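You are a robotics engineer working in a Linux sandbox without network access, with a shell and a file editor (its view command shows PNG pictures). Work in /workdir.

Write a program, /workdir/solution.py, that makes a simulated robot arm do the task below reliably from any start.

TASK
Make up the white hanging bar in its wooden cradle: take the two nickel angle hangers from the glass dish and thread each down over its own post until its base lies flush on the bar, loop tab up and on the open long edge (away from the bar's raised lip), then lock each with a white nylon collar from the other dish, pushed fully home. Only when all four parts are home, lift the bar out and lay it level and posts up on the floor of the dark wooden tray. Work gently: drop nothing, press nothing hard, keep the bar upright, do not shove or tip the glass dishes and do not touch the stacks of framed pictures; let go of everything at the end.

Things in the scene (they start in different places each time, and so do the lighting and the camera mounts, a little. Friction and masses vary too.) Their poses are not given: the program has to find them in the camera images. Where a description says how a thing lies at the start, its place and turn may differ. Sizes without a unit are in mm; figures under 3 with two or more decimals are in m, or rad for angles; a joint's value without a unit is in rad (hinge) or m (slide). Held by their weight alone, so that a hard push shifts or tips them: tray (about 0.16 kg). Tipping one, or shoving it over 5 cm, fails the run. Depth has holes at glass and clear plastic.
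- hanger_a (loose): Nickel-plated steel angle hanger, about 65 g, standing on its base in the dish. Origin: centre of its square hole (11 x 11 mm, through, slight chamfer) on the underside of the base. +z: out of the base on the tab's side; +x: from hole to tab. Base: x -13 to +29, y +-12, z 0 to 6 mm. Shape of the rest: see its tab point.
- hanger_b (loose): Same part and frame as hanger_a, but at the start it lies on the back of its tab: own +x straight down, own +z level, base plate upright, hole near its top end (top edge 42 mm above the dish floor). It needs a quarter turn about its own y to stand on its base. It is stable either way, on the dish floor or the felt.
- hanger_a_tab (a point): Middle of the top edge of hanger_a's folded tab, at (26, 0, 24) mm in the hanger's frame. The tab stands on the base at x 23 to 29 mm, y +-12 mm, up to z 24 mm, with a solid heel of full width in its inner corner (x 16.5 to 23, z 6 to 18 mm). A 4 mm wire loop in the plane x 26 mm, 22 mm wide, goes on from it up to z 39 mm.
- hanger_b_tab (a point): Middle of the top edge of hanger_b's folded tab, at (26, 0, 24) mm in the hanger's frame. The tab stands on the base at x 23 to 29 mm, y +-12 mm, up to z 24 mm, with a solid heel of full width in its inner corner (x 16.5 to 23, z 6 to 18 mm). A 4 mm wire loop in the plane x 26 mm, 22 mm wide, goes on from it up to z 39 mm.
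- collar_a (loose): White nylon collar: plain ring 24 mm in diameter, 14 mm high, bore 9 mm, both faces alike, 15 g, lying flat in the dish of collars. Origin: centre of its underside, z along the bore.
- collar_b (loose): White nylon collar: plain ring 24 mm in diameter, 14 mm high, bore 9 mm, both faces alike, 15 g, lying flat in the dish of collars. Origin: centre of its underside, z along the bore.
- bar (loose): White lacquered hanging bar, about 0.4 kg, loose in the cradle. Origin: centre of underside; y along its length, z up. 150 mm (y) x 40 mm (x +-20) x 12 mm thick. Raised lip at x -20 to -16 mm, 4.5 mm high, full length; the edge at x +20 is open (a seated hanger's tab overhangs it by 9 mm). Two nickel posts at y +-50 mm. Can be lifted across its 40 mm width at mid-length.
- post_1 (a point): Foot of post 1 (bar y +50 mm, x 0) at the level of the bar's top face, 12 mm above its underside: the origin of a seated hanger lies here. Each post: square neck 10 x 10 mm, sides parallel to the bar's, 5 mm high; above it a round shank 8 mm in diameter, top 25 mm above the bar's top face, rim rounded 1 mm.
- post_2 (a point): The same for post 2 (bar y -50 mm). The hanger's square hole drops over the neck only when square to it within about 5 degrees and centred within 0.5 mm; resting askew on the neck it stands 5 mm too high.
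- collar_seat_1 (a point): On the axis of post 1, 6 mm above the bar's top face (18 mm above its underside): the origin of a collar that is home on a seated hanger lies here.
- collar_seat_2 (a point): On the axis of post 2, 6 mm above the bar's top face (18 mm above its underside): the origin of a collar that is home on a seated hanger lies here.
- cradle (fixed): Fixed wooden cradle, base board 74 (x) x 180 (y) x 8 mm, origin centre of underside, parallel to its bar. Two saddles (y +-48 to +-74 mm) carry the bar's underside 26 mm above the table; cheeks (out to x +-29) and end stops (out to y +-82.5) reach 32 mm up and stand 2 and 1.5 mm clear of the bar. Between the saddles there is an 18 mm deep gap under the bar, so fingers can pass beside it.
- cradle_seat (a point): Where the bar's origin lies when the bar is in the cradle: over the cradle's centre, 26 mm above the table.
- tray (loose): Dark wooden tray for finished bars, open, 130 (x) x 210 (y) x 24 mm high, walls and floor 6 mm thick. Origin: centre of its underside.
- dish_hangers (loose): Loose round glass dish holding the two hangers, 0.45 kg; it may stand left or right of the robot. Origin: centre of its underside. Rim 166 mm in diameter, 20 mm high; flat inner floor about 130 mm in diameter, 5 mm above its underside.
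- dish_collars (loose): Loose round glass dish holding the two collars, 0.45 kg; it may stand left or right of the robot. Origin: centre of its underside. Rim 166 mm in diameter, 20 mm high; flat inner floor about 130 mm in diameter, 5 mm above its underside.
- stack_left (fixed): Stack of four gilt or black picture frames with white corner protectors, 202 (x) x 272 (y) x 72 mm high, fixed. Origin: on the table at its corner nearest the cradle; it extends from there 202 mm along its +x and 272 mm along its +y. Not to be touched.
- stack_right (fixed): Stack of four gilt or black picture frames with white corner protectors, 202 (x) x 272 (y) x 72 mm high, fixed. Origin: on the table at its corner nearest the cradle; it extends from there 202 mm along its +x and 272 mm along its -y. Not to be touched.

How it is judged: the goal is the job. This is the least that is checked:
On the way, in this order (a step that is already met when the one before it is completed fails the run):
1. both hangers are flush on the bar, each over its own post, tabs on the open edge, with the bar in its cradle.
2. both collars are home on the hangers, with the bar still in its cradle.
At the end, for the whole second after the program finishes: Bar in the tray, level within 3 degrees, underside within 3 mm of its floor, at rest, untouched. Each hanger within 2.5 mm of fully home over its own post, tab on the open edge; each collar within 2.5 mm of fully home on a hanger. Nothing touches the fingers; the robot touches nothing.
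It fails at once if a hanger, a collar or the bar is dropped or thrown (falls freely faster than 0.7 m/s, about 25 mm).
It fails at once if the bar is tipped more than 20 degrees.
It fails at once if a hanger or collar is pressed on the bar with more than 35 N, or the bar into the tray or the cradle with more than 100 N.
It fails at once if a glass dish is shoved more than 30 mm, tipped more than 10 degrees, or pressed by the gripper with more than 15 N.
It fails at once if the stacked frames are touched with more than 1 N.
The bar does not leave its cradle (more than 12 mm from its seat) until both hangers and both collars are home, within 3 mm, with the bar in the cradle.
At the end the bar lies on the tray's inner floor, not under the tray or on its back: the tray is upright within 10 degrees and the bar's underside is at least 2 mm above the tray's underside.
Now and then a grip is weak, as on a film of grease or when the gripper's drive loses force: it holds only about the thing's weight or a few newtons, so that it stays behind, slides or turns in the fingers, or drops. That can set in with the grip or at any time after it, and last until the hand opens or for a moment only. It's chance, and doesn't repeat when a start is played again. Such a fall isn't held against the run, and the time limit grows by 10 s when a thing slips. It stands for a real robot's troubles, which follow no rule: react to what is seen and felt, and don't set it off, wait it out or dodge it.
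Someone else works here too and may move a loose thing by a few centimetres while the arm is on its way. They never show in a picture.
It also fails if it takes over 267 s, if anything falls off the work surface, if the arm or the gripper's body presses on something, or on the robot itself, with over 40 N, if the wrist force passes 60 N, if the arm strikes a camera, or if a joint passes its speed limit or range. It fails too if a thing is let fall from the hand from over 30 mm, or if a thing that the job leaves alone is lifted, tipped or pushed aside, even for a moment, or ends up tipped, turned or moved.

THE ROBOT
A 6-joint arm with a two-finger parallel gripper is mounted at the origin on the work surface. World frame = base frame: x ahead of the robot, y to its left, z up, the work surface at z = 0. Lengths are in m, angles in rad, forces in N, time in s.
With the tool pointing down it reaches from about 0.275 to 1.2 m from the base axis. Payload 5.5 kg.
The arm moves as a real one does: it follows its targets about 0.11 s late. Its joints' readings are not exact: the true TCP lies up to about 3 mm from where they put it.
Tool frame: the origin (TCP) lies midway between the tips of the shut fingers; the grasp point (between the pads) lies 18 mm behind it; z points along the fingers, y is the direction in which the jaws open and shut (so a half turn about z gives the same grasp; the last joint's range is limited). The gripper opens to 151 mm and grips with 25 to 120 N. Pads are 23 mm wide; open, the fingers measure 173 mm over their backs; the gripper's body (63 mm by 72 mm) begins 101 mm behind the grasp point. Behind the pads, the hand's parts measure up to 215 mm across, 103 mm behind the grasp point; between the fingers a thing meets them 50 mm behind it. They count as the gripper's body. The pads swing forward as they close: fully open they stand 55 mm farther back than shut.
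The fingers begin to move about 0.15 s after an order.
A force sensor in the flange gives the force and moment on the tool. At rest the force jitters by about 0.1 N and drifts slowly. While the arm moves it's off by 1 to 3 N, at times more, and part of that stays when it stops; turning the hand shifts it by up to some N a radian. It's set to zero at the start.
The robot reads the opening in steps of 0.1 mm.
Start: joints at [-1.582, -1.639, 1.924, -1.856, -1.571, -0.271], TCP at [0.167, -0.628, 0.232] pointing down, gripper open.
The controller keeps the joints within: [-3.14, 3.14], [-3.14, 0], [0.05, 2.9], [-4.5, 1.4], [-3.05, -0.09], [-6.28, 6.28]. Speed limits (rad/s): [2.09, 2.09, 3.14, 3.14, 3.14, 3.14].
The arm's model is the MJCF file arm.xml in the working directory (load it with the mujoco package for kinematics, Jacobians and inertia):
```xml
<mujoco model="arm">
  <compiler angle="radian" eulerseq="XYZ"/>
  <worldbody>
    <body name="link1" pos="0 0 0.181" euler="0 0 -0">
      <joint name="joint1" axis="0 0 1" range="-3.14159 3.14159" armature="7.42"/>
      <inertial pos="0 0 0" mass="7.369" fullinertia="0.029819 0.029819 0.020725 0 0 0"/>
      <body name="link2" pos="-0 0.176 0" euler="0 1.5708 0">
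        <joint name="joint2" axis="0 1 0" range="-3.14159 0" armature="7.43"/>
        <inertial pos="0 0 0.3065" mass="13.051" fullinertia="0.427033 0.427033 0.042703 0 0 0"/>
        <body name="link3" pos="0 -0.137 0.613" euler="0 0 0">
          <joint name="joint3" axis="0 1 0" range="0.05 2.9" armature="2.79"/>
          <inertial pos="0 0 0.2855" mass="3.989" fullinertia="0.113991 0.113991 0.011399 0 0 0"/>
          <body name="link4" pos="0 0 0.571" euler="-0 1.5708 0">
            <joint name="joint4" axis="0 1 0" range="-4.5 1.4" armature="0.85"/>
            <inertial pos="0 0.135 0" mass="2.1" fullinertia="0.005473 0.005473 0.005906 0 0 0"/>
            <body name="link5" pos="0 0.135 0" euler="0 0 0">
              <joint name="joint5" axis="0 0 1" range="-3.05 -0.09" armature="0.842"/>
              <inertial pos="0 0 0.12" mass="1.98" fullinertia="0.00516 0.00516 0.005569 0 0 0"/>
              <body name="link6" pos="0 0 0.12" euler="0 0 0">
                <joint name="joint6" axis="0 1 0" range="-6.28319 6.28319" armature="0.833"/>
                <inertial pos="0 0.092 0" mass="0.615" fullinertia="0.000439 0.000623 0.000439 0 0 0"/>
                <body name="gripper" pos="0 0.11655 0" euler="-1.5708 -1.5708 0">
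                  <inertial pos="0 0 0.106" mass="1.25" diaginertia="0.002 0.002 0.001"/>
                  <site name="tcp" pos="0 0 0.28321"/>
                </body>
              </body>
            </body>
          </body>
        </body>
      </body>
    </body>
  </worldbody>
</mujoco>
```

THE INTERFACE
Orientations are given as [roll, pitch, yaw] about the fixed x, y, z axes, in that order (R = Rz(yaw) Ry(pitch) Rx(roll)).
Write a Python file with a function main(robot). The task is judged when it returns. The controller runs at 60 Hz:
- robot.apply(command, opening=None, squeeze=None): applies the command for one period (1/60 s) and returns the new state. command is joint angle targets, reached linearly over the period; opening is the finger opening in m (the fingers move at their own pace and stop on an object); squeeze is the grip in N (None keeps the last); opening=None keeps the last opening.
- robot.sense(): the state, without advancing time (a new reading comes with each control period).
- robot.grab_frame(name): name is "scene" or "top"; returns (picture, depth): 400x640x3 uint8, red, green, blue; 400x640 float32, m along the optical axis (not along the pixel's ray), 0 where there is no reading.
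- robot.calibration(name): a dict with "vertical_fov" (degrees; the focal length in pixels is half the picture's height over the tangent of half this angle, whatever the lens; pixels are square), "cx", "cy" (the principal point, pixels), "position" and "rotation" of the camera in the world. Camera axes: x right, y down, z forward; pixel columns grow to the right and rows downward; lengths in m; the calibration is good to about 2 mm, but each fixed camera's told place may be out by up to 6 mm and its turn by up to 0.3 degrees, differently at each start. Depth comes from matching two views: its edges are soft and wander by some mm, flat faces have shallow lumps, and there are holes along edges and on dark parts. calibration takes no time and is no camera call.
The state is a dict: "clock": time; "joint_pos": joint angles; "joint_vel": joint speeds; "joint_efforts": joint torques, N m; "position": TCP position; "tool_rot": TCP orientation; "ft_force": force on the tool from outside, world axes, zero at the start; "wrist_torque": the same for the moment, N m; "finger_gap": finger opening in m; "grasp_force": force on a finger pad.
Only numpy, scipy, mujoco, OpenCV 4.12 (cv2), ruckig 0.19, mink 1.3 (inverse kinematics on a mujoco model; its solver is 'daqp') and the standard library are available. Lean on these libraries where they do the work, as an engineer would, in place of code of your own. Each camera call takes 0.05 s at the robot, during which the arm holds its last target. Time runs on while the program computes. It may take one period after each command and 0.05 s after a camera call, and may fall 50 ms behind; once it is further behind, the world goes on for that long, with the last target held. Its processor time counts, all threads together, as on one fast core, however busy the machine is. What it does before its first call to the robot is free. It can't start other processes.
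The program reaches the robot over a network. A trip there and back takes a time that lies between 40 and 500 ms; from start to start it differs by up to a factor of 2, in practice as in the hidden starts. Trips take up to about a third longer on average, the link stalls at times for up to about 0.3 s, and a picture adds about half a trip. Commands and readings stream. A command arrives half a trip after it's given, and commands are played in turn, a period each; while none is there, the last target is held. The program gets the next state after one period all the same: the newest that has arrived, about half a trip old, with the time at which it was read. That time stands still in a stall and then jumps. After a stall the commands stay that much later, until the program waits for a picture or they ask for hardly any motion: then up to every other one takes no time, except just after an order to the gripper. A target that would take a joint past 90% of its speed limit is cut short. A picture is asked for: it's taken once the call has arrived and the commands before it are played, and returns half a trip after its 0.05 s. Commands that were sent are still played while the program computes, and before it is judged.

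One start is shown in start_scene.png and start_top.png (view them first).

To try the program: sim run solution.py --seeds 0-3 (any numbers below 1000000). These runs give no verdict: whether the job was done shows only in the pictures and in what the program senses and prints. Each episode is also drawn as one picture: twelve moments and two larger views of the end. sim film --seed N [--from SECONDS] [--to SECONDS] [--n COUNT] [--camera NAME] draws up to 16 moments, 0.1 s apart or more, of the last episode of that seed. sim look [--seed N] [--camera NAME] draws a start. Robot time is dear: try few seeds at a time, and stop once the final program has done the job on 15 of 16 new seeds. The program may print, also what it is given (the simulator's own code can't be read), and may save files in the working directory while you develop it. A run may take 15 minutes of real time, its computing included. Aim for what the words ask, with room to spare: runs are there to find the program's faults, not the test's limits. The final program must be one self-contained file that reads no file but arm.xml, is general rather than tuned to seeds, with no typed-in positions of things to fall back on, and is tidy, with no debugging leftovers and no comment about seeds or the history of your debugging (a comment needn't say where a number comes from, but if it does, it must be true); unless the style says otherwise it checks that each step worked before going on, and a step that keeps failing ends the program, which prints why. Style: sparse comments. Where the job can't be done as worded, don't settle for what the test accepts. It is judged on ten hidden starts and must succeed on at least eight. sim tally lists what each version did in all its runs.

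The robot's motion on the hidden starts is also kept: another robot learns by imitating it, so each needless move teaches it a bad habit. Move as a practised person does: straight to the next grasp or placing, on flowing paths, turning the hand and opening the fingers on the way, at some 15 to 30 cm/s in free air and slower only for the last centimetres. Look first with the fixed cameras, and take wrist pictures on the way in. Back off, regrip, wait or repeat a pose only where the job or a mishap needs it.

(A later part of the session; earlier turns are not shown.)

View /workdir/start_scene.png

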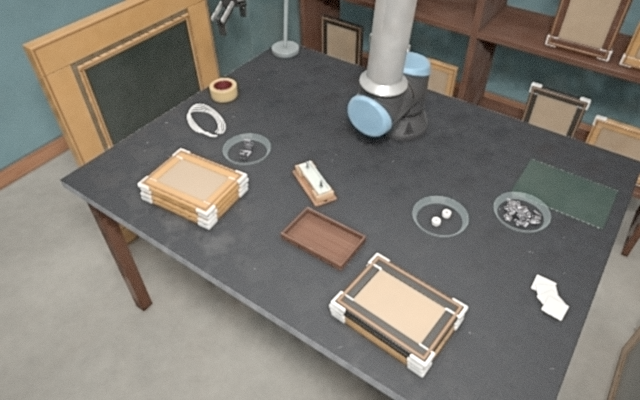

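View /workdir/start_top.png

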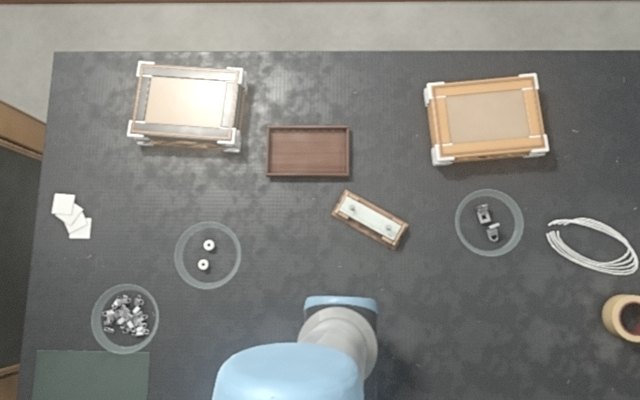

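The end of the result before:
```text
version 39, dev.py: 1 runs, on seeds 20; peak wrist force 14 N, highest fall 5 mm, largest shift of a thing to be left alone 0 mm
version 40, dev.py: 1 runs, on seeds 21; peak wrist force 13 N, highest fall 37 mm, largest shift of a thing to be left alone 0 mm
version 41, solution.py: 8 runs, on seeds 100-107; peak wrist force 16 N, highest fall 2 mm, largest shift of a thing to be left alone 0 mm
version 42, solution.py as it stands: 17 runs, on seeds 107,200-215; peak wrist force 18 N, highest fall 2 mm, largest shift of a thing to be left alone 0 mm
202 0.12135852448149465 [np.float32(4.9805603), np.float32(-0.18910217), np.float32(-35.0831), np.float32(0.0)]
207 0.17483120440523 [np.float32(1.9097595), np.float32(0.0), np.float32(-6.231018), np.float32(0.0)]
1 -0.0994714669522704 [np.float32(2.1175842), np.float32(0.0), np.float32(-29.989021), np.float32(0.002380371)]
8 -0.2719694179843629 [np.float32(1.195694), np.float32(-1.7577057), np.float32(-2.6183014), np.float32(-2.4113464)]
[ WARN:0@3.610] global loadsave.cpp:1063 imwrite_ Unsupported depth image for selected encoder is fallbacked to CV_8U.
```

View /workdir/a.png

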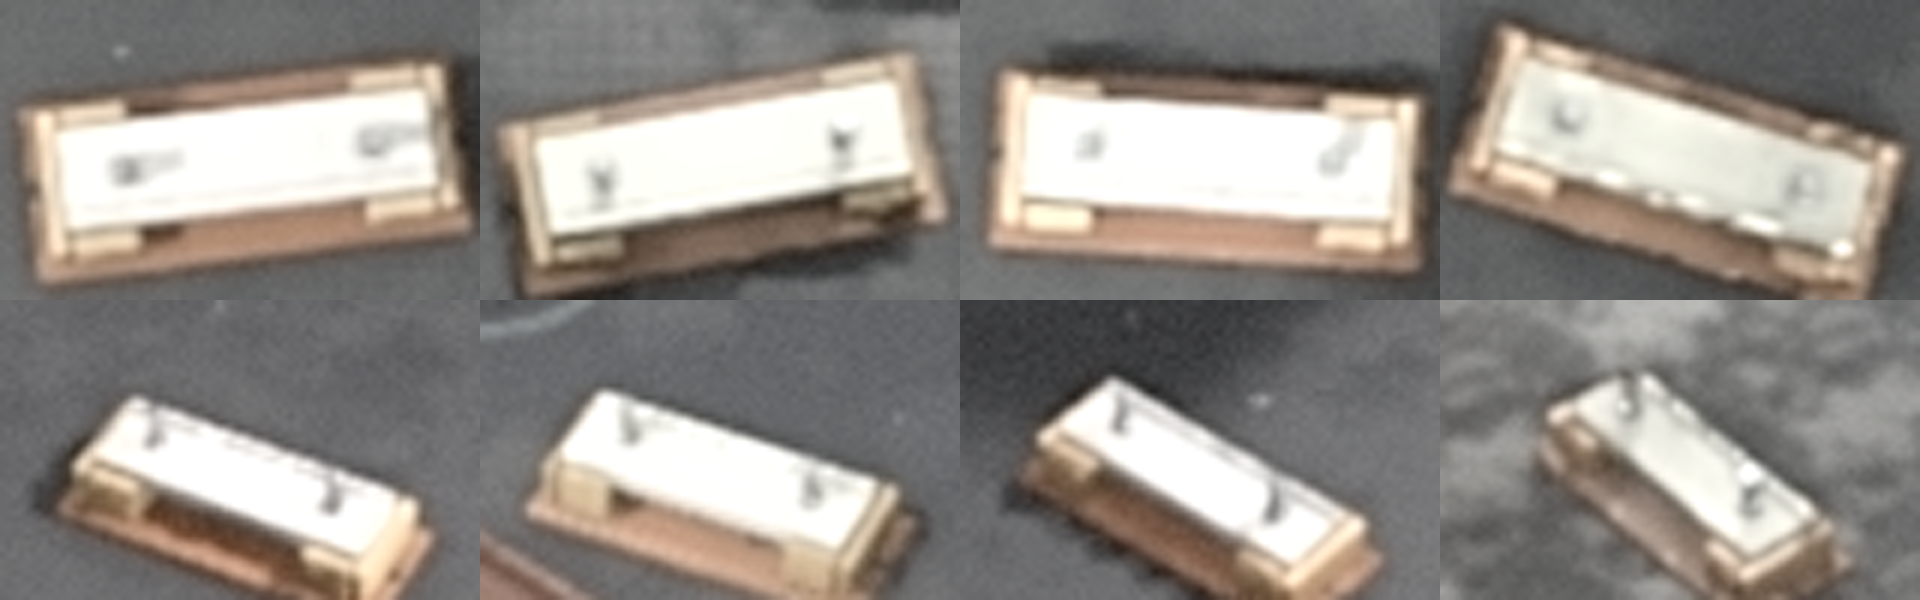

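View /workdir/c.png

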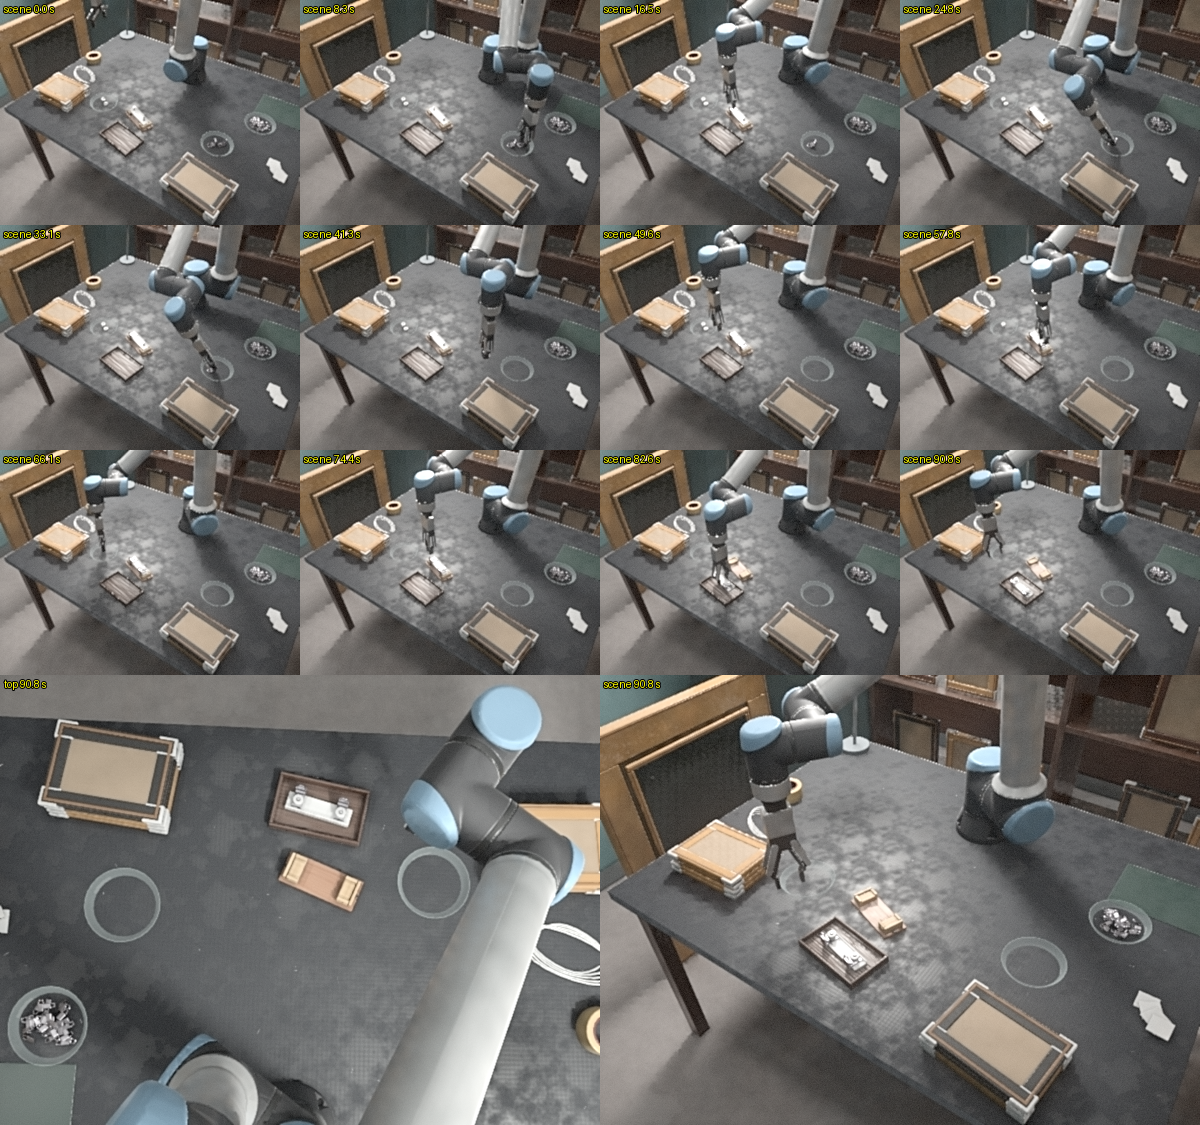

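```bash
cd /workdir && grep -n "yaw_choices\|MOST_YAW" src/*.py && grep -n "def lay_bar" -A110 src/p3.py && grep -n "def yaw_choices" -A14 src/*.py
```

```text
src/p3.py:16:MOST_YAW = 4.6
src/p3.py:249:    def yaw_choices(self, yaw, period):
src/p3.py:252:        choices = [y for y in nearest + period * np.arange(-2, 3) if abs(y) < MOST_YAW]
src/p3.py:258:            return np.r_[point, self.yaw_choices(part.yaw, np.pi)[0], 0]
src/p3.py:264:        yaws = [self.yaw_choices(self.bar.yaw + turn, np.pi)[0] for turn in np.radians(np.arange(0, 180, 10))]
src/p3.py:276:        for lean, yaw in product(np.radians([20, 25, 30, 40, 50, 60]), self.yaw_choices(lying.yaw, np.pi)[:2]):
src/p3.py:297:        if abs(end[3]) > MOST_YAW or np.hypot(*wrist[:2]) < 0.32 or self.room(part, end, LINKS) < 6 * MM:
src/p3.py:319:                if second and abs(second[0][3] - turn) < MOST_YAW:
src/p3.py:412:        grasp = self.for_arm(np.r_[part.point(GRIP_POINT[kind]), self.yaw_choices(part.yaw, np.pi)[0], 0])
src/p3.py:422:            place = self.home_pose(kind, side, self.yaw_choices(self.bar.yaw, np.pi)[0])
src/p3.py:441:        yaws = self.yaw_choices(turned, 2 * np.pi) if kind is HANGER else self.yaw_choices(self.bar.yaw, np.pi)
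src/p3.py:521:        underside = np.r_[self.bar.position, self.yaw_choices(self.bar.yaw + np.pi / 2, np.pi)[0], 0]
src/p3.py:534:            yaw = self.yaw_choices(self.tray.yaw + np.pi / 2, np.pi)[0]
515:    def lay_bar(self):
516-        arm = self.arm
517-        if self.bar_in_tray():
518-            return
519-        if self.bar_in_cradle():  # closing on the cradle's centre line draws the bar clear of the cheeks
520-            self.bar = Thing(BAR, self.cradle.point([0, 0, CRADLE_SEAT]), self.cradle.yaw)
521-        underside = np.r_[self.bar.position, self.yaw_choices(self.bar.yaw + np.pi / 2, np.pi)[0], 0]
522-        underside = self.for_arm(underside) + self.hand_eye.expected_miss(underside)
523-        self.bar_turn = self.bar.yaw - underside[3]
524-        arm.set_opening(BAR_WIDTH + SPREAD)
525-        if self.bar_in_cradle():
526-            arm.travel(underside - UP * 1 * MM, overlap=0.4)
527-        else:
528-            self.feel_down(underside, TRAVEL_HEIGHT)
529-        grasp = arm.pose
530-        floor = TRAY_FLOOR + grasp[2] - underside[2] + 2 * PAD_SWING
531-        height = grasp[2] + max(BAR_CARRY_HEIGHT - underside[2], 15 * MM)
532-        self.lift_bar(height)
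533-        for attempt in range(TRIES):
534-            yaw = self.yaw_choices(self.tray.yaw + np.pi / 2, np.pi)[0]
535-            place = at_height(self.for_arm(np.r_[self.tray.position, yaw, 0]), height)
536-            if attempt and distance(place, arm.pose) < 11 * MM and abs(yaw - arm.pose[3]) < 0.15:
537-                break
538-            arm.travel(place, height, speed=0.25, despite_slip=True)
539-            self.scene, self.top = self.picture("scene"), self.picture("top")
540-            for view in (self.scene, self.top):
541-                view.hide(self.assembly(Thing(BAR, arm.pose[:3], yaw + self.bar_turn)))
542-            tray_seen = self.track_tray()
543-        else:
544-            raise Failure("the tray does not stay where it was seen")
545-        unsure = arm.slipped or not (tray_seen and self.bar_in_cradle())
546-        with suppress(Mishap):  # after a slip, the rest of the way is felt
547-            arm.move_z(floor + (22 if unsure else 3) * MM, 0.08)
548-        if not arm.touch_down(floor - 5 * MM, 7.0, 1.3 * MM):
549-            raise Mishap("the tray's floor was not felt")
550-        note("bar down", (arm.pose[2] - floor) / MM)
551-        if unsure or arm.slipped or abs(arm.pose[2] - floor) > 3 * MM:
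552-            raise Mishap("it may not lie flat")
553-        arm.release(BAR_WIDTH + SPREAD)
554-        arm.move_z(TRAVEL_HEIGHT, 0.2)
555-
556-    def bar_in_cradle(self):
557-        return np.linalg.norm(self.bar.position - self.cradle.point([0, 0, CRADLE_SEAT])) < 5 * MM
558-
559-    def bar_in_tray(self):
560-        inside = self.tray.outside(self.bar.point(BAR.points), TRAY_SIZE).max() < -3 * MM
561-        return inside and self.bar.position[2] < TRAY_FLOOR + 4 * MM
562-
563-    def refind_bar(self):
564-        """After a mishap, let go of the bar and see where it lies."""
565-        arm = self.arm
566-        arm.release(BAR_WIDTH + SPREAD)
567-        place, yaws = arm.pose[:3] * [1, 1, 0], arm.pose[3] + self.bar_turn + np.radians(np.arange(-30, 31, 5))
568-        if not self.uncover([place], 0.16):
569-            raise Failure("the arm cannot get out of the camera's way")
570-        self.track_tray()
571-        near = distance(PLAN, place) < 0.11
572-        bar, score = max((guess_bar(self.top, floor, yaws, near) for floor in (TRAY_FLOOR, CRADLE_SEAT)),
573-                         key=lambda item: item[1])
574-        camera = self.top.camera
575-        middle = [[x * MM, y * MM, BAR_THICK] for x in range(-8, 9, 2) for y in range(-24, 25, 2)]
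576-        cols, rows = camera.project(bar.point(middle)).round().astype(int).T
577-        top = max(np.median(heights(self.top)[rows, cols]), BAR_THICK)
578-        position = camera.on_plane(camera.project(bar.point([0, 0, BAR_THICK])), top) - [0, 0, BAR_THICK]
579-        (self.bar, *_), fit = self.top.fit(self.assembly(Thing(BAR, position, bar.yaw)), [self.cradle], rounds=8)
580-        note("fit", fit)
581-        if score < 0.45 or fit < 0.6:
582-            raise Failure("the bar has fallen and does not lie upright")
583-        note("bar at", self.bar.position / MM, self.bar.yaw, score, self.bar_in_cradle(), self.bar_in_tray())
584-
585-    # ---- the whole
586-
587-    def persist(self, name, step, recover):
588-        for attempt in range(TRIES):
589-            self.attempt = attempt
590-            try:
591-                return step()
592-            except Mishap as mishap:
593-                note("mishap")
594-                print(f"{name}: {mishap}")
595-                recover()
596-        raise Failure(f"{name} went wrong {TRIES} times")
597-
598-    def run(self):
599-        far = -np.sign((self.dish[HANGER] - self.bar.position) @ rot_z(self.bar.yaw)[:, 1])
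600-        for name, kind, side in (("first hanger", HANGER, far), ("second hanger", HANGER, -far),
601-                                 ("first collar", COLLAR, -far), ("second collar", COLLAR, far)):
602-            self.persist(name, partial(self.mount, kind, side), partial(self.put_down, kind, side))
603-        self.persist("bar", self.lay_bar, self.refind_bar)
604-
605-
606-def main(robot):
607-    kinematics = Kinematics()
608-    try:
609-        Job(robot, kinematics).run()
610-    except Failure as failure:
611-        print(f"Stopped: {failure}")
612-    else:
613-        print("The bar is made up and lies in the tray.")
src/p3.py:249:    def yaw_choices(self, yaw, period):
src/p3.py-250-        """The yaws equal to yaw modulo period that suit the last joint, the nearest first."""
src/p3.py-251-        nearest = self.arm.pose[3] + wrap(yaw - self.arm.pose[3], period)
src/p3.py-252-        choices = [y for y in nearest + period * np.arange(-2, 3) if abs(y) < MOST_YAW]
src/p3.py-253-        return sorted(choices, key=lambda y: abs(y - self.arm.pose[3]))
src/p3.py-254-
src/p3.py-255-    def upright_grasp(self, part):
src/p3.py-256-        point = part.point(GRIP_POINT.get(part.shape, LYING_GRIP_POINT))
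src/p3.py-257-        if part.shape is not COLLAR:
src/p3.py-258-            return np.r_[point, self.yaw_choices(part.yaw, np.pi)[0], 0]
src/p3.py-259-
src/p3.py-260-        def cost(pose):
src/p3.py-261-            turning = abs(pose[3] - self.arm.pose[3]) + 2 * abs(wrap(pose[3] - self.bar.yaw, np.pi))
src/p3.py-262-            return turning + 2 * max(0, 7 - self.room(part, pose, PADS) / MM)
src/p3.py-263-
```

```bash
cd /workdir && sim tally | tail -30; sim film --seed 202 --from 85 --to 104 --n 16 --camera top
```

```bash
cd /workdir && cat src/p3.py | sed -n 1,515p
```

```text
versions 1-30: 61 runs
version 31, dev.py: 1 runs, on seeds 17; peak wrist force 39 N, highest fall 0 mm, largest shift of a thing to be left alone 0 mm
version 32, dev.py: 1 runs, on seeds 18; peak wrist force 20 N, highest fall 57 mm, largest shift of a thing to be left alone 0 mm
version 33, dev.py: 1 runs, on seeds 19; peak wrist force 63 N, highest fall 16 mm, largest shift of a thing to be left alone 0 mm
version 34, dev.py: 1 runs, on seeds 19; peak wrist force 20 N, highest fall 49 mm, largest shift of a thing to be left alone 0 mm
version 35, dev.py: 1 runs, on seeds 20; peak wrist force 0 N, highest fall 0 mm, largest shift of a thing to be left alone 0 mm
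version 36, dev.py: 1 runs, on seeds 21; peak wrist force 0 N, highest fall 0 mm, largest shift of a thing to be left alone 0 mm
version 37, dev.py: 1 runs, on seeds 20; peak wrist force 62 N, highest fall 10 mm, largest shift of a thing to be left alone 0 mm
version 38, dev.py: 1 runs, on seeds 21; peak wrist force 6 N, highest fall 37 mm, largest shift of a thing to be left alone 0 mm
version 39, dev.py: 1 runs, on seeds 20; peak wrist force 14 N, highest fall 5 mm, largest shift of a thing to be left alone 0 mm
version 40, dev.py: 1 runs, on seeds 21; peak wrist force 13 N, highest fall 37 mm, largest shift of a thing to be left alone 0 mm
version 41, solution.py: 8 runs, on seeds 100-107; peak wrist force 16 N, highest fall 2 mm, largest shift of a thing to be left alone 0 mm
version 42, solution.py as it stands: 17 runs, on seeds 107,200-215; peak wrist force 18 N, highest fall 2 mm, largest shift of a thing to be left alone 0 mm
picture: /workdir/pics/part_10_202.png
```

```text


# ---------------------------------------------------------------- the job

SPREAD = 16 * MM  # how much wider than a thing the fingers open
PART_SQUEEZE, BAR_SQUEEZE = 50, 70
TIP_GAP = 3 * MM
GRIP_POINT = {HANGER: np.array([16 * MM, 0, TIP_GAP]), COLLAR: np.array([0, 0, TIP_GAP])}
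LYING_GRIP_POINT = np.array([9 * MM, 0, TIP_GAP])
PAD_SWING = 0.6 * MM  # how far the pads push a part down as they squeeze
CARRY_HEIGHT, BAR_CARRY_HEIGHT = 88 * MM, 44 * MM
HOVER_HEIGHT = 62 * MM
# Grids over a finger's pad and its links: sideways, outwards from the pad's face, back from the tip.
PADS = (-PAD_HALF, 0, PAD_HALF), (0, FINGER_THICK), (0, 15 * MM, 30 * MM)
LINKS = (-26 * MM, 26 * MM), (0, 15 * MM, 30 * MM), np.arange(42, 170, 6) * MM
MOST_YAW = 4.6
TRIES = 7


def seat_of(kind, side):
    return np.array([0, side * POST_Y, BAR_THICK + (HANGER_THICK if kind is COLLAR else 0)])


class Job:
    def __init__(self, robot, kinematics):
        self.robot, self.kinematics = robot, kinematics
        self.arm = Arm(robot, kinematics)
        self.cameras = {name: Camera(robot.calibration(name)) for name in ("scene", "top")}
        self.hand_eye = HandEye(self.cameras["top"])
        self.dish, self.parts, self.last_seen, self.mounted = {}, {}, {}, []
        self.refuges = []  # hand poses at which the held part would rest on a free place
        self.let_go_at, self.fell_on_post, self.attempt = [], False, 0
        self.bar_turn = 0.0  # the held bar's yaw less the hand's
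        self.scene, self.top = self.picture("scene"), self.picture("top")
        self.first_top = self.top
        for view in (self.top, self.scene):
            view.camera.level(view.depth)
        cloud = self.top.camera.cloud(self.top.depth * self.top.clear, 4)
        self.tall = cKDTree(cloud[(abs(cloud[:, 2] - 0.075) < 0.02) & (np.hypot(*cloud.T[:2]) > 0.25)])
        self.stacks = grow(self.top.plan(abs(heights(self.top) - 0.075) < 0.02, 0.072) > 0.5, 2)
        self.bar, self.cradle = self.locate_cradle()
        self.occupied = self.stacks | (self.cradle.outside(PLAN, CRADLE_SIZE) < 6 * MM)
        self.tray, score = find_tray([self.top], self.occupied, np.radians(np.arange(-90, 90, 15)))
        if score < 0.3:
            raise Failure("the tray is not to be seen")
        self.tray_reference = self.tray, [self.top, self.scene]
        self.locate_parts()

    # ---- looking

    def picture(self, name):
        balls = self.kinematics.balls(self.arm.joints, self.arm.gap)
        return View(self.cameras[name], *self.robot.grab_frame(name), balls)

    def look_from_top(self):
        self.top = self.picture("top")
        if abs(self.arm.pose[4]) < 0.01:
            self.hand_eye.sight(self.top, *self.kinematics.wrist(self.arm.joints))

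    def look(self):
        self.scene = self.picture("scene")
        self.look_from_top()

    def locate_cradle(self):
        """Find the bar in its cradle, and shift the scene camera to agree with the top one there."""
        bar, score = guess_bar(self.top, CRADLE_SEAT, np.radians(np.arange(-90, 90, 5)), ~self.stacks)
        if score < 0.35:
            raise Failure("the bar is not to be seen")
        pair, _ = self.top.fit([bar, Thing(CRADLE, bar.position * [1, 1, 0], bar.yaw)])
        turned = [replace(thing, yaw=thing.yaw + np.pi) for thing in pair]
        if lip_shadow(self.top, turned[0]) > max(lip_shadow(self.top, pair[0]), 0) + 1.5:
            pair, _ = self.top.fit(turned)
        for _ in range(2):
            (seen, _), _ = self.scene.fit(pair, rounds=8)
            self.scene.camera.position += pair[0].position - seen.position
        return pair

    def locate_parts(self):
        dishes = find_dishes(self.top)
        for kind, orders in ((COLLAR, [[[COLLAR]] * 2]), (HANGER, list(permutations([[HANGER], [HANGER_ON_BACK]])))):
            options = [(find_parts(self.top, wanted, dish, DISH_FLAT - 8 * MM), index)
                       for index, dish in enumerate(dishes) for wanted in orders]
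            found, index = max(options, key=lambda option: sum(score for _, score in option[0]), default=([], 0))
            if len(found) < 2:
                raise Failure("the hangers and collars are not all to be seen")
            self.dish[kind] = dishes.pop(index)
            self.remember(kind, [part for part, _ in found])

    def remember(self, kind, parts):
        self.parts[kind] = parts
        self.last_seen[kind] = (self.top, self.scene), list(parts)

    def likeness(self, kind, part):
        """Correlation of a part's looks now and when it was located; None if it is hidden."""
        views, parts = self.last_seen[kind]
        scores, weights = [], []
        for before, now in zip(views, (self.top, self.scene)):
            window, used = now.region([part])
            used &= before.clear[window]
            for other in parts:
                if other not in self.parts[kind]:
                    used &= ~grow(now.camera.draw([other], window).any((2, 3)), 1)
            if used.sum() > 45:
                a, b = (soften(v.tone[window]) - soften(v.tone[window], 2.5) for v in (before, now))
                scores.append(np.corrcoef(a[used], b[used])[0, 1])
                weights.append(np.sum(a[used] ** 2))
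        return np.average(scores, weights=weights) if scores else None

    def undisturbed(self, kind, part):
        scores = {other: self.likeness(kind, other) for other in self.parts[kind]}
        if any(v is None or v < 0.75 for v in scores.values()): note("likeness", scores[part], list(scores.values()))
        return scores[part] is not None and all(score is None or score > 0.5 for score in scores.values())

    def assembly(self, bar):
        return [bar] + [Thing(kind, bar.point(seat_of(kind, side)), bar.yaw) for kind, side in self.mounted]

    def track_bar(self):
        """The bar has play in its cradle, and threading a part may have shifted it."""
        fits = [self.bar] + [view.fit(self.assembly(self.bar), [self.cradle], rounds=3)[0][0]
                             for view in (self.top, self.scene) if view.share_seen(self.bar) > 0.8]
        self.bar = Thing(BAR, np.mean([f.position for f in fits], 0), np.mean([f.yaw for f in fits]))

    def tray_in(self, views):
        yaws = self.tray.yaw + np.radians(np.arange(-20, 21, 5))
        return find_tray(views, self.occupied, yaws, distance(PLAN, self.tray.position) < 0.07)

    def track_tray(self):
        """Follow the tray if it has been moved; False if it cannot be made out."""
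        views = [self.top, self.scene]
        tray, score = self.tray_in(views)
        if score < 0.35:
            return False
        if score < 0.85:
            # Partly hidden: cancel the bias by hiding the same parts of the last good pictures.
            known, old_views = self.tray_reference
            biased, _ = self.tray_in([old.hidden_like(view) for old, view in zip(old_views, views)])
            tray = Thing(TRAY, tray.position + known.position - biased.position, tray.yaw + known.yaw - biased.yaw)
        else:
            self.tray_reference = tray, views
        note("tray", tray.position / MM, np.array([tray.yaw, score]))
        self.tray = tray
        return True

    def uncover(self, centres, radius):
        """Swing the arm just far enough for the top camera to see patches of the table, and look."""
        arm, camera = self.arm, self.cameras["top"]
        circle = radius * np.c_[heading(np.arange(12) * np.pi / 6), np.zeros(12)]
        rays = np.vstack([c + share * circle for c in centres for share in (0.4, 1)]) - camera.position
        rays /= np.linalg.norm(rays, axis=1, keepdims=True)
        start = at_height(arm.pose, max(arm.pose[2], TRAVEL_HEIGHT + 15 * MM))
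        for swing in sorted(np.arange(-30, 31) * 0.06, key=abs):
            goal = np.r_[rot_z(swing) @ start[:3], start[3] + swing, 0]
            route = self.kinematics.route(start, goal, arm.joints)
            if route is not None and goal[0] > 0.05:
                balls = self.kinematics.balls(route[-1], arm.gap)
                misses = np.linalg.norm(np.cross(rays[:, None], balls[:, :3] - camera.position), axis=2)
                if np.all(misses > balls[:, 3]):
                    arm.travel(goal, goal[2], overlap=0.35)
                    self.look()
                    return True
        return False

    def floor_at(self, point):
        if any(distance(point, dish) < DISH_RIM for dish in self.dish.values()):
            return DISH_FLOOR
        for thing, size, floor in ((self.bar, BAR_SIZE, CRADLE_SEAT + BAR_THICK),
                                   (self.cradle, CRADLE_SIZE, 8 * MM), (self.tray, TRAY_SIZE, TRAY_FLOOR)):
            if thing.outside(point, size) < 0:
                return floor
        return 0.0

    def find_loose(self, kind, count, least):
        """Up to count parts, resting any way up, in their dish or wherever else they have turned up."""
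        dish = self.dish[kind]
        fixed = [self.cradle] + self.assembly(self.bar) + self.parts[HANGER if kind is COLLAR else COLLAR]
        found = [part for part, _ in find_parts(self.top, [RESTS[kind]] * count, dish, DISH_FLAT - 3 * MM)]
        skip = grow(self.stacks, 6) | (distance(PLAN, dish) < DISH_FLAT - 10 * MM)
        skip |= np.min([distance(PLAN, place) for place in self.let_go_at + [dish]], 0) > 0.3
        for other in fixed[2:]:
            skip |= distance(PLAN, other.middle) < 32 * MM
        for spot in new_spots(self.first_top, self.top, skip):
            spot = spot + [0, 0, self.floor_at(spot)]
            found += [part for part, _ in find_parts(self.top, [RESTS[kind]], spot, 20 * MM)
                      if self.top.support(part, fixed) > self.first_top.support(part, fixed) + 0.25]
        parts = []
        while found and len(parts) < count:
            support = {part: self.top.support(part, fixed + parts) for part in found}
            note("loose", *[(RESTS[kind].index(p.shape), (p.position / MM).round().tolist(), round(float(p.yaw), 2), round(float(s), 2)) for p, s in support.items() if s > .5])
            best = max(found, key=support.get)
            if support[best] < least:
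                break
            parts.append(best)
            found = [part for part in found if distance(part.middle, best.middle) > 20 * MM]
        return parts

    def seen_on_post(self, kind, side):
        fixed = [self.cradle] + self.assembly(self.bar)
        poses = product(np.radians([-24, -12, 0, 12, 24]), (0, 6 * MM)) if kind is HANGER else [(0, 0)]
        parts = [Thing(kind, self.bar.point(seat_of(kind, side) + [0, 0, z]), self.bar.yaw + turn)
                 for turn, z in poses]
        part = max(parts, key=lambda p: self.top.support(p, fixed))
        least = max(0.1, self.first_top.support(part, fixed) + 0.4) if kind is HANGER else 0.48
        note("on post", self.top.support(part, fixed), least, self.top.share_seen(part))
        return self.top.share_seen(part) > 0.9 and self.top.support(part, fixed) > least

    def relocate(self, kind, side=None):
        """Find the parts of one kind again; True if one has fallen over the post on that side."""
        count = 2 - sum(k is kind for k, _ in self.mounted)
        places = [self.arm.pose[:3] * [1, 1, 0]] + [part.position for part in self.parts[kind]]
        parts, on_post = [], False
        for radius, least in ((0.09, 0.72), (0.16, 0.72), (0.25, 0.72), (0.16, 0.5)):
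            if len(parts) + on_post < count and self.uncover(places, radius):
                dishes = find_dishes(self.top)
                for key, known in self.dish.items():
                    self.dish[key] = next((d for d in dishes if distance(d, known) < DISH_RIM), known)
                self.track_tray()
                parts = self.find_loose(kind, count, least)
                on_post = len(parts) < count and side is not None and self.seen_on_post(kind, side)
                places += [self.dish[kind]] + self.let_go_at[-1:]
        if not (parts or on_post):
            raise Failure("a part is lost")
        self.remember(kind, parts)
        return on_post

    # ---- choosing grasps and places

    def room(self, part, pose, outline):
        """Least clearance of a piece of the hand, opened for part, from the low things on the table."""
        half = (part.shape.width + SPREAD) / 2
        local = [[x, side * (half + y), -z] for x, y, z in product(*outline) for side in (1, -1)]
        points = pose[:3] + local @ tool_turn(pose).T
        z = points[:, 2]
        wall = np.linspace([DISH_FLAT, DISH_FLOOR], [DISH_RIM, DISH_HEIGHT], 8)
        room = [cdist(np.c_[distance(points, dish), z], wall) for dish in self.dish.values()]
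        room += [cdist(points, other.point(other.shape.points)) for other in self.loose() if other is not part]
        room.append(np.maximum(abs(self.tray.outside(points, TRAY_SIZE) + 3 * MM) - 3 * MM, z - 24 * MM))
        if part.position[2] < CRADLE_SEAT:
            room.append(np.maximum(self.cradle.outside(points, CRADLE_SIZE), z - 78 * MM))
        return min(r.min() for r in room)

    def awkward(self, part):
        """Whether a fallen part has to be moved clear of the cradle before it can be taken properly."""
        beside = part.shape not in RESTS and self.cradle.outside(part.middle, CRADLE_SIZE) < 25 * MM
        return beside or part.position[2] > TRAY_FLOOR + MM

    def loose(self):
        return self.parts[HANGER] + self.parts[COLLAR]

    def yaw_choices(self, yaw, period):
        """The yaws equal to yaw modulo period that suit the last joint, the nearest first."""
        nearest = self.arm.pose[3] + wrap(yaw - self.arm.pose[3], period)
        choices = [y for y in nearest + period * np.arange(-2, 3) if abs(y) < MOST_YAW]
        return sorted(choices, key=lambda y: abs(y - self.arm.pose[3]))

    def upright_grasp(self, part):
        point = part.point(GRIP_POINT.get(part.shape, LYING_GRIP_POINT))
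        if part.shape is not COLLAR:
            return np.r_[point, self.yaw_choices(part.yaw, np.pi)[0], 0]

        def cost(pose):
            turning = abs(pose[3] - self.arm.pose[3]) + 2 * abs(wrap(pose[3] - self.bar.yaw, np.pi))
            return turning + 2 * max(0, 7 - self.room(part, pose, PADS) / MM)

        yaws = [self.yaw_choices(self.bar.yaw + turn, np.pi)[0] for turn in np.radians(np.arange(0, 180, 10))]
        return min((np.r_[point, yaw, 0] for yaw in yaws), key=cost)

    def turning_spots(self, kind, part):
        spots = [self.free_spot(part.middle, part, margin) for margin in (45 * MM, 90 * MM)]
        if all(p is part or distance(p.middle, self.dish[kind]) > DISH_RIM for p in self.loose()):
            spots.append(self.dish[kind])
        return sorted(spots, key=lambda spot: distance(spot, part.middle))

    def leaning_grasp(self, part, lying, spot):
        """A leaning grasp of part where it is lying, and the opposite lean that stands it up at spot."""
        options = []
        for lean, yaw in product(np.radians([20, 25, 30, 40, 50, 60]), self.yaw_choices(lying.yaw, np.pi)[:2]):
            inset = PAD_HALF * np.cos(lean) + 2 * MM
            sign = round(np.cos(yaw - lying.yaw))
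            grasp = np.r_[lying.point([inset, 0, PAD_HALF * np.sin(lean) + TIP_GAP]), yaw, sign * lean]
            joints = self.clear_route(part, at_height(self.arm.pose, TRAVEL_HEIGHT), grasp, self.arm.joints, 1)
            if joints is None:
                continue
            for turn in np.radians(np.arange(-180, 181, 20)):
                origin = spot + rot_z(lying.yaw + turn) @ [20 * MM * (lean < 0.6), 0, inset]
                stand = np.r_[origin, yaw + turn, sign * (lean - np.pi / 2)]
                cost = (3 * abs(lean - 0.55) + (lean < 0.4) + 0.4 * abs(yaw - self.arm.pose[3])
                        + 0.6 * abs(turn) + 0.4 * abs(wrap(lying.yaw + turn - self.bar.yaw)))
                options.append((cost, grasp, stand, joints))
        for _, grasp, stand, joints in sorted(options, key=lambda option: option[0]):
            if self.clear_route(part, grasp, stand, joints, 8) is not None:
                return grasp, stand
        return None

    def clear_route(self, part, start, end, joints, checked):
        """Joint angles at end, if arm and hand have room there and on the last steps before it."""
        wrist = end[:3] - 0.4 * tool_turn(end)[:, 2]
        if abs(end[3]) > MOST_YAW or np.hypot(*wrist[:2]) < 0.32 or self.room(part, end, LINKS) < 6 * MM:
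            return None
        route = self.kinematics.route(start, end, joints)
        if route is None or abs(route[:, 4] + np.pi / 2).max() > 1.1:
            return None
        balls = np.vstack([self.kinematics.balls(step, 50 * MM) for step in route[-checked:]])
        headroom = self.tall.query(balls[:, :3], distance_upper_bound=0.12)[0] - balls[:, 3]
        return route[-1] if headroom.min() > 15 * MM else None

    def plan_moves(self, kind, part):
        """Pairs of grasp and set-down poses that bring a part upright."""
        if part.shape is kind or self.awkward(part):
            return []
        for spot in self.turning_spots(kind, part):
            direct = self.leaning_grasp(part, part, spot)
            if direct:
                return [direct]
            # No room to lean where it lies: move it to the spot and swivel it first.
            for turn in sorted(np.radians(np.arange(-180, 181, 30)), key=abs):
                yaw = part.yaw + turn
                moved = Thing(part.shape, spot - rot_z(yaw) @ (LYING_GRIP_POINT * [1, 1, 0]), yaw)
                second = self.leaning_grasp(part, moved, spot)
                if second and abs(second[0][3] - turn) < MOST_YAW:
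                    take = np.r_[part.point(LYING_GRIP_POINT), second[0][3] - turn, 0]
                    return [(take, np.r_[moved.point(LYING_GRIP_POINT), second[0][3], 0]), second]
        raise Failure("there is no room to turn a part upright")

    def free_spot(self, near, moving=None, margin=45 * MM):
        """The bare piece of table between the dishes that is nearest to a point."""
        spots = PLAN[::2, ::2].reshape(-1, 3)
        sides = [dish[1] for dish in self.dish.values()]
        spots = spots[(abs(np.hypot(*spots.T[:2]) - 0.55) < 0.19) & (spots[:, 0] > 0.25)
                      & (spots[:, 1] > min(sides) - 0.08) & (spots[:, 1] < max(sides) + 0.08)]
        room = [self.cradle.outside(spots, CRADLE_SIZE), self.tray.outside(spots, TRAY_SIZE) - 30 * MM,
                self.tall.query(spots + [0, 0, 0.072])[0] - 40 * MM]
        room += [distance(spots, dish) - DISH_RIM for dish in self.dish.values()]
        room += [distance(spots, p.middle) - 25 * MM for p in self.loose() if p is not moving]
        return spots[np.argmin(distance(spots, near) + 20 * np.maximum(0, margin - np.min(room, 0)))]

    def for_arm(self, pose):
        return np.r_[self.hand_eye.to_arm(pose[:3]), pose[3:]]

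    # ---- the parts

    def pick(self, kind):
        """Take hold of the next part, upright in an upright hand; gives the part's yaw."""
        arm = self.arm
        last = None
        if not self.parts[kind]:
            self.relocate(kind)
        for _ in range(TRIES):
            part = min(self.parts[kind], key=lambda p: (p.shape is not kind, distance(p.position, arm.pose)))
            moves = self.plan_moves(kind, part)
            grasp = moves[0][0] if moves else self.upright_grasp(part)
            extra = 15 * MM * abs(grasp[4]) + max(0, part.position[2] - DISH_FLOOR)
            arm.set_opening(part.shape.width + SPREAD)
            arm.travel(at_height(self.for_arm(grasp), HOVER_HEIGHT + extra), TRAVEL_HEIGHT + extra)
            self.look()
            if self.undisturbed(kind, part) or (last and distance(part.position, last.position) < 3 * MM):
                break
            last = part
            self.relocate(kind)
        else:
            raise Failure("the parts do not stay where they were seen")
        if self.mounted:
            self.track_bar()
        if len(self.mounted) == 3:
            self.track_tray()
        self.parts[kind].remove(part)
        awkward = self.awkward(part)
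        if awkward or self.room(part, grasp, PADS) < 2 * MM:
            note("cramped")
            if self.feel_down(self.for_arm(grasp), arm.pose[2]) or awkward:
                self.refuges = [arm.pose] if grasp[4] else []
                arm.grip(part.shape.width, PART_SQUEEZE)
                raise Mishap("it lay awkwardly")
        else:
            arm.travel(self.for_arm(grasp), arm.pose[2], speed=0.2, overlap=0.8)
        if moves:
            part = self.stand_up(kind, part, moves)
        self.refuges = [arm.pose]
        arm.grip(kind.width, PART_SQUEEZE, most_load=(1.07 if self.attempt < 2 else 1.09) * PART_SQUEEZE)
        return part.yaw

    def lower_onto(self, pose):
        on_glass = self.floor_at(pose[:3]) == DISH_FLOOR
        force, lead = (2.5, 0.6 * MM) if on_glass else (3.5, 1.2 * MM)
        return self.arm.touch_down(pose[2] + 0.5 * MM, force, lead)

    def feel_down(self, grasp, height):
        """Go down to a grasp that may be obstructed; True if the fingers had to stop short."""
        self.arm.travel(grasp + UP * 25 * MM, height, overlap=0.4)
        blocked = self.lower_onto(grasp)
        if blocked:
            self.arm.move_z(self.arm.pose[2] + 3.5 * MM)
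        return blocked

    def stand_up(self, kind, part, moves):
        """Turn the part upright and bring the open hand upright around it; gives its new pose."""
        arm = self.arm
        origin, axes = part.point(part.shape.origin), rot_z(part.yaw) @ part.shape.turn
        for index, (take, leave) in enumerate(moves):
            turn = tool_turn(leave) @ tool_turn(take).T
            origin, axes = leave[:3] + turn @ (origin - take[:3]), turn @ axes
            self.refuges = take, leave = self.for_arm(take), self.for_arm(leave)
            if index:
                arm.travel(take, take[2], overlap=0.9)
            arm.grip(part.shape.width, PART_SQUEEZE)
            height = leave[2] + 20 * MM if distance(take, leave) < DISH_FLAT else TRAVEL_HEIGHT
            arm.travel(leave + UP * (5.5 if leave[4] else 2) * MM, height)
            if not arm.touch_down(leave[2] - 4 * MM, 2.0, 0.5 * MM) or arm.slipped:
                raise Mishap("it turned in the fingers")
            note("stood at", np.array([(arm.pose[2] - leave[2]) / MM]), take[3:], leave[3:])
            arm.release(part.shape.width + SPREAD)
        part = Thing(kind, origin, np.arctan2(axes[1, 0], axes[0, 0]))
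        grasp = self.for_arm(np.r_[part.point(GRIP_POINT[kind]), self.yaw_choices(part.yaw, np.pi)[0], 0])
        if abs(grasp[3] - arm.pose[3]) < 0.1:
            arm.travel(grasp, arm.pose[2] + 1 * MM, overlap=0.9)
        else:
            arm.travel(grasp, HOVER_HEIGHT + 10 * MM, overlap=0.2)
        return part

    def mount(self, kind, side):
        ledge = NECK_HEIGHT if kind is HANGER else 0.0
        if self.fell_on_post:
            place = self.home_pose(kind, side, self.yaw_choices(self.bar.yaw, np.pi)[0])
            home = self.for_arm(place) + self.hand_eye.expected_miss(place)
            self.arm.set_opening(kind.width + 2 * SPREAD)
            self.feel_down(home + UP * ledge, TRAVEL_HEIGHT + ledge)
            self.reseat(kind, home[2], ledge)
        else:
            self.fetch_and_thread(kind, side, ledge)
        self.arm.release(kind.width + SPREAD)
        self.mounted.append((kind, side))
        self.fell_on_post = False

    def home_pose(self, kind, side, yaw):
        return np.r_[self.bar.point(seat_of(kind, side) + GRIP_POINT[kind]), yaw, 0] + UP * PAD_SWING

    def fetch_and_thread(self, kind, side, ledge):
        arm = self.arm
        part_yaw = self.pick(kind)
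        pick = arm.pose
        turned = pick[3] + self.bar.yaw - part_yaw
        yaws = self.yaw_choices(turned, 2 * np.pi) if kind is HANGER else self.yaw_choices(self.bar.yaw, np.pi)
        seen = self.home_pose(kind, side, yaws[0])
        entry = BAR_THICK + POST_HEIGHT - seat_of(kind, side)[2]
        miss = self.hand_eye.expected_miss(seen, pick)
        arm.travel(self.for_arm(seen) + miss + UP * (entry + 3 * MM), CARRY_HEIGHT)
        if not self.mounted:
            arm.wait_for(arm.settled, 0.15)
            self.look_from_top()
        home = self.for_arm(seen)
        note("thread", round(arm.state["grasp_force"], 1))
        if arm.thread(home + miss, entry, ledge):
            note("seated: miss", (arm.position - home[:3]) @ rot_z(self.bar.yaw) / MM, "aim", (miss[:3] @ rot_z(self.bar.yaw) / MM)[:2], record=(kind is HANGER, pick, home, arm.position, arm.pose, self.hand_eye.error))
            self.hand_eye.felt(pick, home, arm.pose[:2] - home[:2])
        else:
            self.reseat(kind, home[2], ledge)

    def reseat(self, kind, home, ledge):
        """Take a fresh grip on a part that is on its post, and work it down."""
        arm = self.arm
        jammed = arm.holding and not arm.slipped and arm.position[2] > home + 4 * MM
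        if jammed and kind is COLLAR:
            raise Failure("a collar stops short of its seat")
        for _ in range(TRIES):
            note("reseat")
            if arm.holding and arm.pose[2] > home + ledge + 1 * MM:
                arm.touch_down(home + ledge + 1 * MM, 3.0, 0.9 * MM)
            arm.release(kind.width + SPREAD)
            arm.move_z(home + ledge)
            lowest = arm.pose - UP * ledge
            arm.grip(kind.width, PART_SQUEEZE)
            if arm.thread(lowest, POST_HEIGHT, ledge, neck_reach=1.5 * MM):
                return
            if ledge and not (jammed or arm.slipped) and arm.position[2] > home + ledge - 1.5 * MM:
                return  # it had already dropped over the neck
        raise Failure("a part on its post cannot be pushed home")

    def put_down(self, kind, side):
        """After a mishap, set down whatever is still held and find the parts afresh."""
        arm = self.arm
        with suppress(Mishap):
            if arm.holding:
                places = list(self.refuges)
                if abs(arm.pose[4]) < 0.01:
                    places.append(np.r_[self.free_spot(arm.pose) + [0, 0, TIP_GAP], arm.pose[3:]])
                place = min(places, key=lambda p: distance(p, arm.pose) + 0.1 * abs(p - arm.pose)[3:].sum())
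                above = place + UP * (20 if kind is HANGER else 13) * MM
                if distance(place, arm.pose) > 15 * MM or abs(place[4] - arm.pose[4]) > 0.1 or arm.pose[2] > above[2]:
                    height = CARRY_HEIGHT + 12 * MM if distance(place, arm.pose) > 30 * MM else above[2]
                    arm.travel(above, height, speed=0.2, overlap=0.35, despite_slip=True)
                self.lower_onto(place)
        arm.release(max(arm.held_width, arm.gap, kind.width) + SPREAD)
        self.let_go_at.append(arm.pose[:3] * [1, 1, 0])
        self.fell_on_post = self.relocate(kind, side)

    # ---- the bar

    def lift_bar(self, height):
        """Grip the bar and lift it straight up; if the grip does not hold, lower it and grip again."""
        arm, grasp = self.arm, self.arm.pose
        for _ in range(3):
            arm.grip(BAR_WIDTH, BAR_SQUEEZE)
            if arm.firm_up():
                with suppress(Mishap):
                    arm.move_z(height)
                    arm.wait_for(lambda: arm.position[2] > height - 1.5 * MM, 1.0)
                if not (arm.slipped or arm.load_rose()):
                    return
                if not arm.holding:
                    break
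                arm.touch_down(grasp[2] + 1 * MM, 7.0, 1.3 * MM)
            arm.release(BAR_WIDTH + SPREAD)
            arm.move_z(grasp[2])
        raise Mishap("it slipped in the fingers")

    def lay_bar(self):
```

View /workdir/pics/part_10_202.png

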